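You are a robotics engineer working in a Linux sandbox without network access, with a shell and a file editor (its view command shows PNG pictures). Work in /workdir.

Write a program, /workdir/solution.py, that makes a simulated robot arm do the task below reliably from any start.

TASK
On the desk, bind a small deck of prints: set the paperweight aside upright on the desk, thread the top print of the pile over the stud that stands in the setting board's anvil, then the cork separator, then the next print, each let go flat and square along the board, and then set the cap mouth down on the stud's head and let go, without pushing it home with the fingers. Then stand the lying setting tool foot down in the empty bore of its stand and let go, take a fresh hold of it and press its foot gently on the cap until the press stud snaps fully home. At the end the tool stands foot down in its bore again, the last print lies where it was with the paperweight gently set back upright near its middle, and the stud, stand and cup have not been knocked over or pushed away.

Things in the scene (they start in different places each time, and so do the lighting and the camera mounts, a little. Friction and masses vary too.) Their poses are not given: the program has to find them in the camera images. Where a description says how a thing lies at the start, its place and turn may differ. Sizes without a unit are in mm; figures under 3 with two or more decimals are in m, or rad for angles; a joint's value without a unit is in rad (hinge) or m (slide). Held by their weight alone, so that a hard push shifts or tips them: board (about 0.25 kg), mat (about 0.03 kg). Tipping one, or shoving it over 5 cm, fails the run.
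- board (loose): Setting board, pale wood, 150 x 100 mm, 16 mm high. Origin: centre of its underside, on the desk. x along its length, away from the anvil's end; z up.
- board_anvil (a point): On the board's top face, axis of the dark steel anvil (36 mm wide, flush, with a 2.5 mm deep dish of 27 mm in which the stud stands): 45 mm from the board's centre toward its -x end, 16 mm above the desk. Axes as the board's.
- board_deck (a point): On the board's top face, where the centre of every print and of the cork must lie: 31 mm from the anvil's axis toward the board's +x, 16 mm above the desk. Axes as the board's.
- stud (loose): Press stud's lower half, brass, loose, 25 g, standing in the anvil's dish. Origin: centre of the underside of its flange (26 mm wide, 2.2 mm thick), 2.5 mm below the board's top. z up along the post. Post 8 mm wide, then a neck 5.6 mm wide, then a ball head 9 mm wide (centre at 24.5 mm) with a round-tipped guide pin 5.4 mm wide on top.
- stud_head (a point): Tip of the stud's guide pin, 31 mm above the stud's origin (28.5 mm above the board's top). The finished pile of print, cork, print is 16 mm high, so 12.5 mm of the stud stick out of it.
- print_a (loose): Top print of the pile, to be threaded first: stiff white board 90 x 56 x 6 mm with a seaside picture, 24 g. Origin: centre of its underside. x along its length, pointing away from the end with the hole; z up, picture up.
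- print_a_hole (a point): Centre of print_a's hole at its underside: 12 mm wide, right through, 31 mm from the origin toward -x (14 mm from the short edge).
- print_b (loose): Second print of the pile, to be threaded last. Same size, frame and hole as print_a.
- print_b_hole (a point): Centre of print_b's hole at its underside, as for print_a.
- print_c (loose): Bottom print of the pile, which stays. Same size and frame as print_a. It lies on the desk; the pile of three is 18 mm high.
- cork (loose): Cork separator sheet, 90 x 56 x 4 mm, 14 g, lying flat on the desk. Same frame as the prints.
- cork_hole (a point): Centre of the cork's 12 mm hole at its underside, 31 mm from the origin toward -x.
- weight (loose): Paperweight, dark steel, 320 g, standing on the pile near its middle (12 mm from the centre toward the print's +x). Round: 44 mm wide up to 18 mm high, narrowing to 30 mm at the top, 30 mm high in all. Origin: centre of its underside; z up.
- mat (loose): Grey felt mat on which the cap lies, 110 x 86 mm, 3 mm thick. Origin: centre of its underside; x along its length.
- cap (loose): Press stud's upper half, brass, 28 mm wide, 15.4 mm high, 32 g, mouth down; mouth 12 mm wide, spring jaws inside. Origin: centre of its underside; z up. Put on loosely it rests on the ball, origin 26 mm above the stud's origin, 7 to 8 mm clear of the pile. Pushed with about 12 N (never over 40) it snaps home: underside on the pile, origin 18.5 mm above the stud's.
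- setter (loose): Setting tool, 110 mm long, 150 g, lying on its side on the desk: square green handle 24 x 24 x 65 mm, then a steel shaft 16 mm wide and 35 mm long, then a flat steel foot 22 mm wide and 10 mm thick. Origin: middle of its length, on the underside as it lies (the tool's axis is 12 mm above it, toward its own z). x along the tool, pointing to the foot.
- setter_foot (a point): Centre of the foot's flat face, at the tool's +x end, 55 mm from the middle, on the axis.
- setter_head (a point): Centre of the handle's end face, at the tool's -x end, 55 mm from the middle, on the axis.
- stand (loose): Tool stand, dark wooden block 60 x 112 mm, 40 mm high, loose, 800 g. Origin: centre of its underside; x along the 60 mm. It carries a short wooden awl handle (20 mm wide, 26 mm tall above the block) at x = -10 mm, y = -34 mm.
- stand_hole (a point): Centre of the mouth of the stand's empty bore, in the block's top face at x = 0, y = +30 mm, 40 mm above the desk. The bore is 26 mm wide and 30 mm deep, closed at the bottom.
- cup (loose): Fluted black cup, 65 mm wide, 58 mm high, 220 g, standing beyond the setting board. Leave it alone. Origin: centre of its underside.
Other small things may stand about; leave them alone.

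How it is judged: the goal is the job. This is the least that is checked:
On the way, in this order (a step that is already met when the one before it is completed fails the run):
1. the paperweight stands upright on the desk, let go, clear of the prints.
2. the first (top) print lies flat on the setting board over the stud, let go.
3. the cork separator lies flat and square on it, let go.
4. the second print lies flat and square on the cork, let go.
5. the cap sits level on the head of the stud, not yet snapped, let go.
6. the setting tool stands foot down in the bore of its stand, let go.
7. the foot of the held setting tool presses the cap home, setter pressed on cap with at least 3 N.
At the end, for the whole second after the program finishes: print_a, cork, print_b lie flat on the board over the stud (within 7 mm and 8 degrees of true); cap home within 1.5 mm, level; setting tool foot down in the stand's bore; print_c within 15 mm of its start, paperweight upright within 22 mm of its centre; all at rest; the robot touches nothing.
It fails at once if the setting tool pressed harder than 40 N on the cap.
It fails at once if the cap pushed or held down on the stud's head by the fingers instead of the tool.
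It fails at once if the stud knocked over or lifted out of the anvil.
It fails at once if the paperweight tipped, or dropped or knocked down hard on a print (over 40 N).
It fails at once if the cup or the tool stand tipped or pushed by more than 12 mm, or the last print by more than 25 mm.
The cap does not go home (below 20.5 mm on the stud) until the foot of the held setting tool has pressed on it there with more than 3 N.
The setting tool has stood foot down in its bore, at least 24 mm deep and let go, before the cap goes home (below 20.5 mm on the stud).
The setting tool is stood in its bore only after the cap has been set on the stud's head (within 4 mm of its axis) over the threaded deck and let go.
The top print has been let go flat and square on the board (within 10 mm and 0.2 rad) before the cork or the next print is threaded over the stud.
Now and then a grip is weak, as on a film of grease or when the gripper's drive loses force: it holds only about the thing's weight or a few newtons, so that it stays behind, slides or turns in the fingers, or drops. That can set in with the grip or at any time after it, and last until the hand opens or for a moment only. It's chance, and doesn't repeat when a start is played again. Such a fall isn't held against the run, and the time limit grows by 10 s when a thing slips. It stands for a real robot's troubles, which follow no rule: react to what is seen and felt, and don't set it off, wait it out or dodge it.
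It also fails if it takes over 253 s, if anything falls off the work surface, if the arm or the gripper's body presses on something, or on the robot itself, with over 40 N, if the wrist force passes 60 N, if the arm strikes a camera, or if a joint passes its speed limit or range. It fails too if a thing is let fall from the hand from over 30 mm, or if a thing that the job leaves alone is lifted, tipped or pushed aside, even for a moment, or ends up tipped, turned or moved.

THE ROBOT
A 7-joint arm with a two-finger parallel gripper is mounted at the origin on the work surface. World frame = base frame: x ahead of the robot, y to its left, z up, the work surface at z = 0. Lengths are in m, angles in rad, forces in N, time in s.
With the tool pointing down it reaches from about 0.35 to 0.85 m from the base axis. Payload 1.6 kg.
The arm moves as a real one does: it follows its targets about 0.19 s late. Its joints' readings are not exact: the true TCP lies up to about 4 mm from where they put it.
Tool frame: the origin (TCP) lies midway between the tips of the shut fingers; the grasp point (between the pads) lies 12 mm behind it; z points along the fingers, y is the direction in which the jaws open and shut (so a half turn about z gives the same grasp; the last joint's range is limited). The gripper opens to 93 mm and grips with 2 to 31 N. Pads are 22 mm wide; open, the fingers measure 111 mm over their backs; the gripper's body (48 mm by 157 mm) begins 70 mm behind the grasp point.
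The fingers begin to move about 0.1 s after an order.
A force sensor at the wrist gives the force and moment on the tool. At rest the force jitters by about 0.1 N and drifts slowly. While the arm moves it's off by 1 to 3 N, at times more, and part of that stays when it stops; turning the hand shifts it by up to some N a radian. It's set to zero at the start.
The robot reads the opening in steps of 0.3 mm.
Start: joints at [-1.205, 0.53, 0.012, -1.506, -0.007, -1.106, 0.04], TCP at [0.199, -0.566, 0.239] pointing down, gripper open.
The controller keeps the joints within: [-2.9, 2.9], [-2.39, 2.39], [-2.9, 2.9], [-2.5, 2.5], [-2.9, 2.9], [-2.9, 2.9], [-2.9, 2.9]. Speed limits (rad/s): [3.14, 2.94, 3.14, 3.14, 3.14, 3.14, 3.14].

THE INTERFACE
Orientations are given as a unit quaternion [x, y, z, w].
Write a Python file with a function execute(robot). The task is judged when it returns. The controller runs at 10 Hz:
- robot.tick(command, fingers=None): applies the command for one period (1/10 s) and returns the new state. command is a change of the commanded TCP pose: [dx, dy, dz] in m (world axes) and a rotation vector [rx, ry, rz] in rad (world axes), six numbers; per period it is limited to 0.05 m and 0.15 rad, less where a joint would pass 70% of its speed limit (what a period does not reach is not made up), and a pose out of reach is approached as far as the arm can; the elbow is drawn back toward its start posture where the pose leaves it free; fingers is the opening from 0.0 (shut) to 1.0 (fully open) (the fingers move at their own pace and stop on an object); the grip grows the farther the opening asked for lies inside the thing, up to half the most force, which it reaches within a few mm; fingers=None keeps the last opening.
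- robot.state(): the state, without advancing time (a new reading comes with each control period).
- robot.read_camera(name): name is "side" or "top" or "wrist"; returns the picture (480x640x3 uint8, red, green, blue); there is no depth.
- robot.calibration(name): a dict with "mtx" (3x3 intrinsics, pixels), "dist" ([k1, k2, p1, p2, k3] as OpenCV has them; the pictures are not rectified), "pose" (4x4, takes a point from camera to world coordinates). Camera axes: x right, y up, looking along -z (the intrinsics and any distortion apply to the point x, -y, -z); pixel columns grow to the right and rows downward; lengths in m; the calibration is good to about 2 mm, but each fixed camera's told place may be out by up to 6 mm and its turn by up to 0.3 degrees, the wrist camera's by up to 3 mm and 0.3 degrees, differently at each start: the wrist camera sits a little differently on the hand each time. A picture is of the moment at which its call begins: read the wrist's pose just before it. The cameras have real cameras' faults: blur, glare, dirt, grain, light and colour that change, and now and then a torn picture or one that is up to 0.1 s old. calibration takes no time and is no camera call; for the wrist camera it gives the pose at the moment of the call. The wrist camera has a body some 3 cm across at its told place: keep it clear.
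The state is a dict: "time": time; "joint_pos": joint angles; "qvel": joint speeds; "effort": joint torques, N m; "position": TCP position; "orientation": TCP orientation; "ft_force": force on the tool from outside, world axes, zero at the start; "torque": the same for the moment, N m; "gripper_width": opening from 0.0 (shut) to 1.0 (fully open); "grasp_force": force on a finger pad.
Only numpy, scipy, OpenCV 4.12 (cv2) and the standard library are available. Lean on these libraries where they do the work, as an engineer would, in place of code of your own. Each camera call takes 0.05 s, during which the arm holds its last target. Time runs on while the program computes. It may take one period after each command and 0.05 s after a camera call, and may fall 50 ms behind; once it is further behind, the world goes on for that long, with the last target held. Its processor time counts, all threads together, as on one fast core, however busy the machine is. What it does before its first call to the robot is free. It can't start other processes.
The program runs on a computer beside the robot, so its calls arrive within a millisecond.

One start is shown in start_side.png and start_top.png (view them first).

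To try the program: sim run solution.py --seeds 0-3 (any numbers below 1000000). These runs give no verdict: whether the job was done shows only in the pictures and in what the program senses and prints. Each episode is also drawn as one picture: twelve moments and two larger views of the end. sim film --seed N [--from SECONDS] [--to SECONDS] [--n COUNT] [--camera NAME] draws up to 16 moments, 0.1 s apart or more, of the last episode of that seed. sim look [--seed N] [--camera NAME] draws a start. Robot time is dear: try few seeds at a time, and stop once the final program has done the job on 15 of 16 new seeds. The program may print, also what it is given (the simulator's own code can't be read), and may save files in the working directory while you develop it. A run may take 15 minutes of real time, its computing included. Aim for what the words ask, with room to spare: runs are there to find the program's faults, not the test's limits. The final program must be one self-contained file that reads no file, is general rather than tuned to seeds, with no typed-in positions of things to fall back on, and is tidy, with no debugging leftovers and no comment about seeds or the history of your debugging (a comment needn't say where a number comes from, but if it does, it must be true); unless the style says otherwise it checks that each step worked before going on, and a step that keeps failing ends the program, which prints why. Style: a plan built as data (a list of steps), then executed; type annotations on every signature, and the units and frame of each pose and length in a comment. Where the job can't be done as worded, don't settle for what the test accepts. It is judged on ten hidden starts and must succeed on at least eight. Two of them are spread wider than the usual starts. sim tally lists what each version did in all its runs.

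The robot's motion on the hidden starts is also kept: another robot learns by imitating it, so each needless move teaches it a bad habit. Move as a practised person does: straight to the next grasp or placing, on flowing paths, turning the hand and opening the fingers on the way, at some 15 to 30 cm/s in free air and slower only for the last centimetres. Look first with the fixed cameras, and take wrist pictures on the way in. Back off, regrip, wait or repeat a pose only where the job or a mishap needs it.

View /workdir/start_side.png

View /workdir/start_top.png

```bash
cd /workdir; ls -la; sim --help; sim run --help; sim look --help; sim film --help; nproc; python3 -V; python3 -c "import matplotlib"
```

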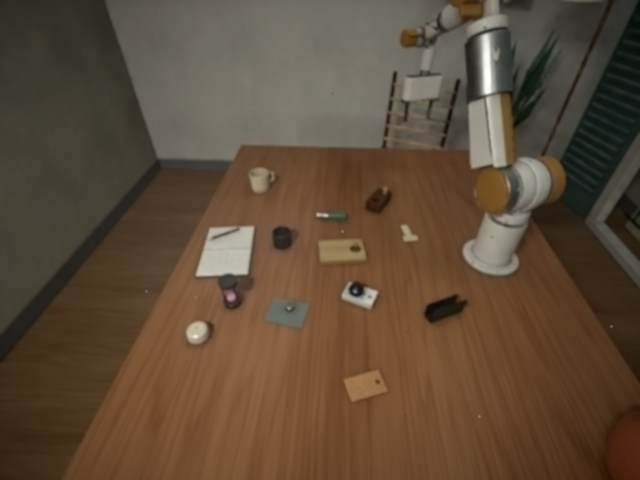

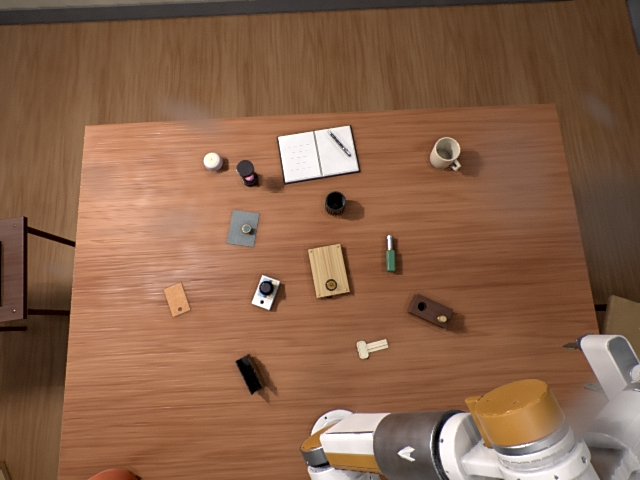

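```text
total 692
drwxr-xr-x  3 agent agent   4096 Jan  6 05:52 .
drwxr-xr-x 23 root  root    4096 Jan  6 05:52 ..
drwxr-xr-x  2 agent agent   4096 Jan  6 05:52 pics
-rw-r--r--  1 agent agent 289330 Jan  1  1970 start_side.png
-rw-r--r--  1 agent agent 401811 Jan  1  1970 start_top.png
usage: sim [-h] {run,look,film,tally} ...

positional arguments:
  {run,look,film,tally}

options:
  -h, --help            show this help message and exit
usage: sim run [-h] [--seeds SEEDS] [--film] program

positional arguments:
  program

options:
  -h, --help     show this help message and exit
  --seeds SEEDS
  --film
usage: sim look [-h] [--seed SEED] [--camera CAMERA]

options:
  -h, --help       show this help message and exit
  --seed SEED
  --camera CAMERA
usage: sim film [-h] [--seed SEED] [--from START] [--to STOP] [--n N]
                [--camera CAMERA]

options:
  -h, --help       show this help message and exit
  --seed SEED
  --from START
  --to STOP
  --n N
  --camera CAMERA
4
Python 3.13.15
Traceback (most recent call last):
  File "<string>", line 1, in <module>
    import matplotlib
ModuleNotFoundError: No module named 'matplotlib'
```

```bash
cd /workdir; ls pics; for s in 1 2 3 4 5 6; do sim look --seed $s --camera top; done; sim look --seed 1 --camera wrist; sim look --seed 1; ls pics; sim tally; python3 -c "import cv2,scipy,numpy;print(cv2.__version__,scipy.__version__,numpy.__version__)"
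```

```text
picture: /workdir/pics/look_1.png
picture: /workdir/pics/look_2.png
picture: /workdir/pics/look_3.png
picture: /workdir/pics/look_4.png
picture: /workdir/pics/look_5.png
picture: /workdir/pics/look_6.png
picture: /workdir/pics/look_7.png
picture: /workdir/pics/look_8.png
look_1.png
look_2.png
look_3.png
look_4.png
look_5.png
look_6.png
look_7.png
look_8.png
no runs yet
4.12.0 1.16.1 2.3.5
```

```bash
cd /workdir; python3 -c "
import cv2,numpy as np
im=[cv2.imread(f'pics/look_{i}.png') for i in range(1,9)]
print([i.shape for i in im])
cv2.imwrite('m.png',np.vstack([np.hstack(im[0:3]),np.hstack(im[3:6])]))
"
```

View /workdir/m.png

View /workdir/pics/look_7.png

```text
[(480, 640, 3), (480, 640, 3), (480, 640, 3), (480, 640, 3), (480, 640, 3), (480, 640, 3), (480, 640, 3), (480, 640, 3)]
```

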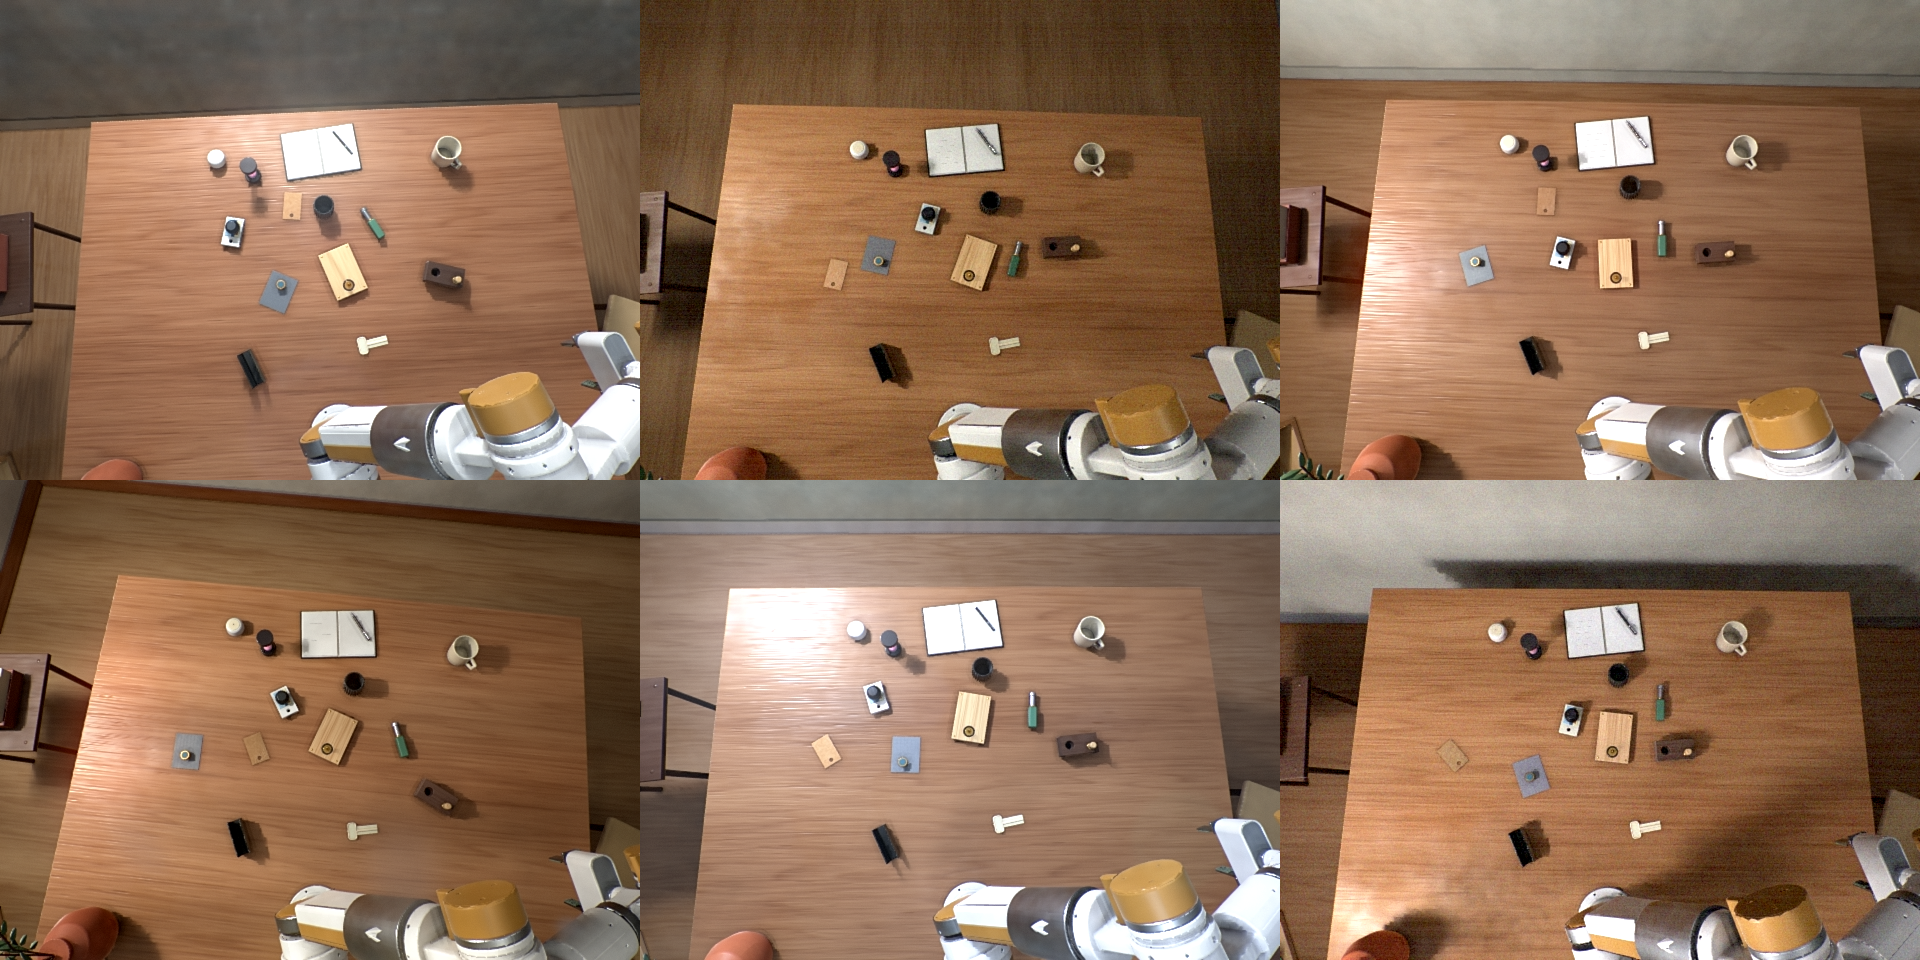

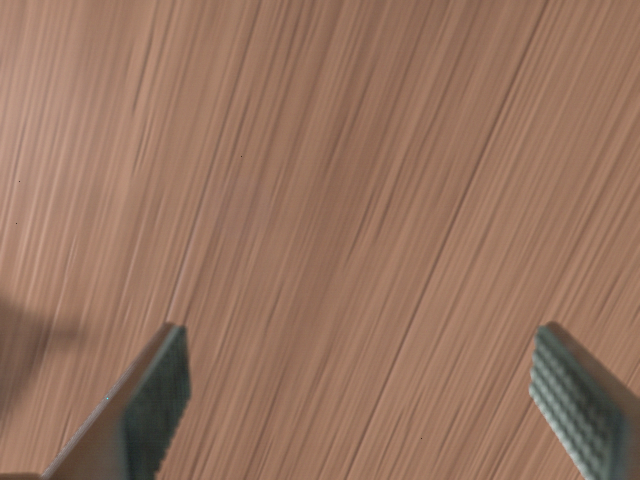

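```bash
cd /workdir; mkdir -p data; cat > probe.py <<'E'
import numpy as np, pickle, time, os
from scipy.spatial.transform import Rotation as R
def execute(robot):
    np.set_printoptions(precision=4,suppress=True)
    s=robot.state(); print(s)
    D={'s':s}
    for c in ('top','side','wrist'):
        D[c]=[robot.read_camera(c) for _ in range(3)]; D[c+'_cal']=robot.calibration(c); print(c,D[c+'_cal'])
    T=np.eye(4);T[:3,:3]=R.from_quat(s['orientation']).as_matrix();T[:3,3]=s['position']
    print(T);print(np.linalg.inv(T)@np.array(D['wrist_cal']['pose']))
    pickle.dump(D,open(f'/workdir/data/p_{time.time_ns()}.pkl','wb'))
E
time sim run probe.py --seeds 0; ls data
```

```text
seed 0: ran (1.82 s, 0.07 s of it while the program computed)
  peaks (forces smoothed over 0.04 s; joint_speed as a share of its limit): {'wrist_N': 0.01, 'joint_speed': 0.0}
  printed:
    {'time': 0.0, 'joint_pos': array([-1.2048,  0.5299,  0.0119, -1.5057, -0.0066, -1.1061,  0.0404]), 'qvel': array([-0.0017, -0.0009, -0.0017,  0.0003,  0.0008,  0.0027, -0.    ]), 'effort': array([ -0.0379, -31.5283,  -1.2554,   9.5345,  -0.4185,   0.0051,
             0.0346]), 'position': array([ 0.1995, -0.5658,  0.2385]), 'orientation': array([ 0.8162, -0.5778,  0.    , -0.0001]), 'ft_force': array([0., 0., 0.]), 'torque': array([-0.0021, -0.0014, -0.0032]), 'grasp_force': 0.0, 'gripper_width': 0.99826217549882}
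    top {'mtx': array([[390.7 ,   0.  , 324.14],
           [  0.  , 390.15, 242.49],
           [  0.  ,   0.  ,   1.  ]]), 'dist': array([-0.0551,  0.0623, -0.0006,  0.0009, -0.0206]), 'pose': array([[-0.0073,  0.9818, -0.1895,  0.3394],
           [-1.    , -0.0068,  0.0031,  0.0175],
           [ 0.0017,  0.1895,  0.9819,  1.1794],
           [ 0.    ,  0.    ,  0.    ,  1.    ]])}
    side {'mtx': array([[349.6933,   0.    , 320.8467],
           [  0.    , 349.48  , 244.4067],
           [  0.    ,   0.    ,   1.    ]]), 'dist': array([0., 0., 0., 0., 0.]), 'pose': array([[-0.9973,  0.058 , -0.0445,  0.506 ],
           [-0.0713, -0.6374,  0.7672,  0.8931],
           [ 0.0161,  0.7683,  0.6398,  0.7871],
           [ 0.    ,  0.    ,  0.    ,  1.    ]])}
    wrist {'mtx': array([[605.4,   0. , 328. ],
           [  0. , 605.4, 245. ],
           [  0. ,   0. ,   1. ]]), 'dist': array([0.0334, 0.    , 0.    , 0.    , 0.    ]), 'pose': array([[-0.9432,  0.3198,  0.0906,  0.2336],
           [-0.3323, -0.9078, -0.2557, -0.6317],
           [ 0.0005, -0.2712,  0.9625,  0.3897],
           [ 0.    ,  0.    ,  0.    ,  1.    ]])}
    [[ 0.3323 -0.9432  0.0001  0.1995]
     [-0.9432 -0.3323  0.0001 -0.5658]
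     [-0.0001 -0.0001 -1.      0.2385]
     [ 0.      0.      0.      1.    ]]
    [[-0.      0.9625  0.2712  0.0735]
     [ 1.      0.0002 -0.0006 -0.0104]
     [-0.0006  0.2712 -0.9625 -0.1512]
     [ 0.      0.      0.      1.    ]]
1 run
p_1799214844339092879.pkl

real	0m13.699s
user	0m0.030s
sys	0m0.011s
```

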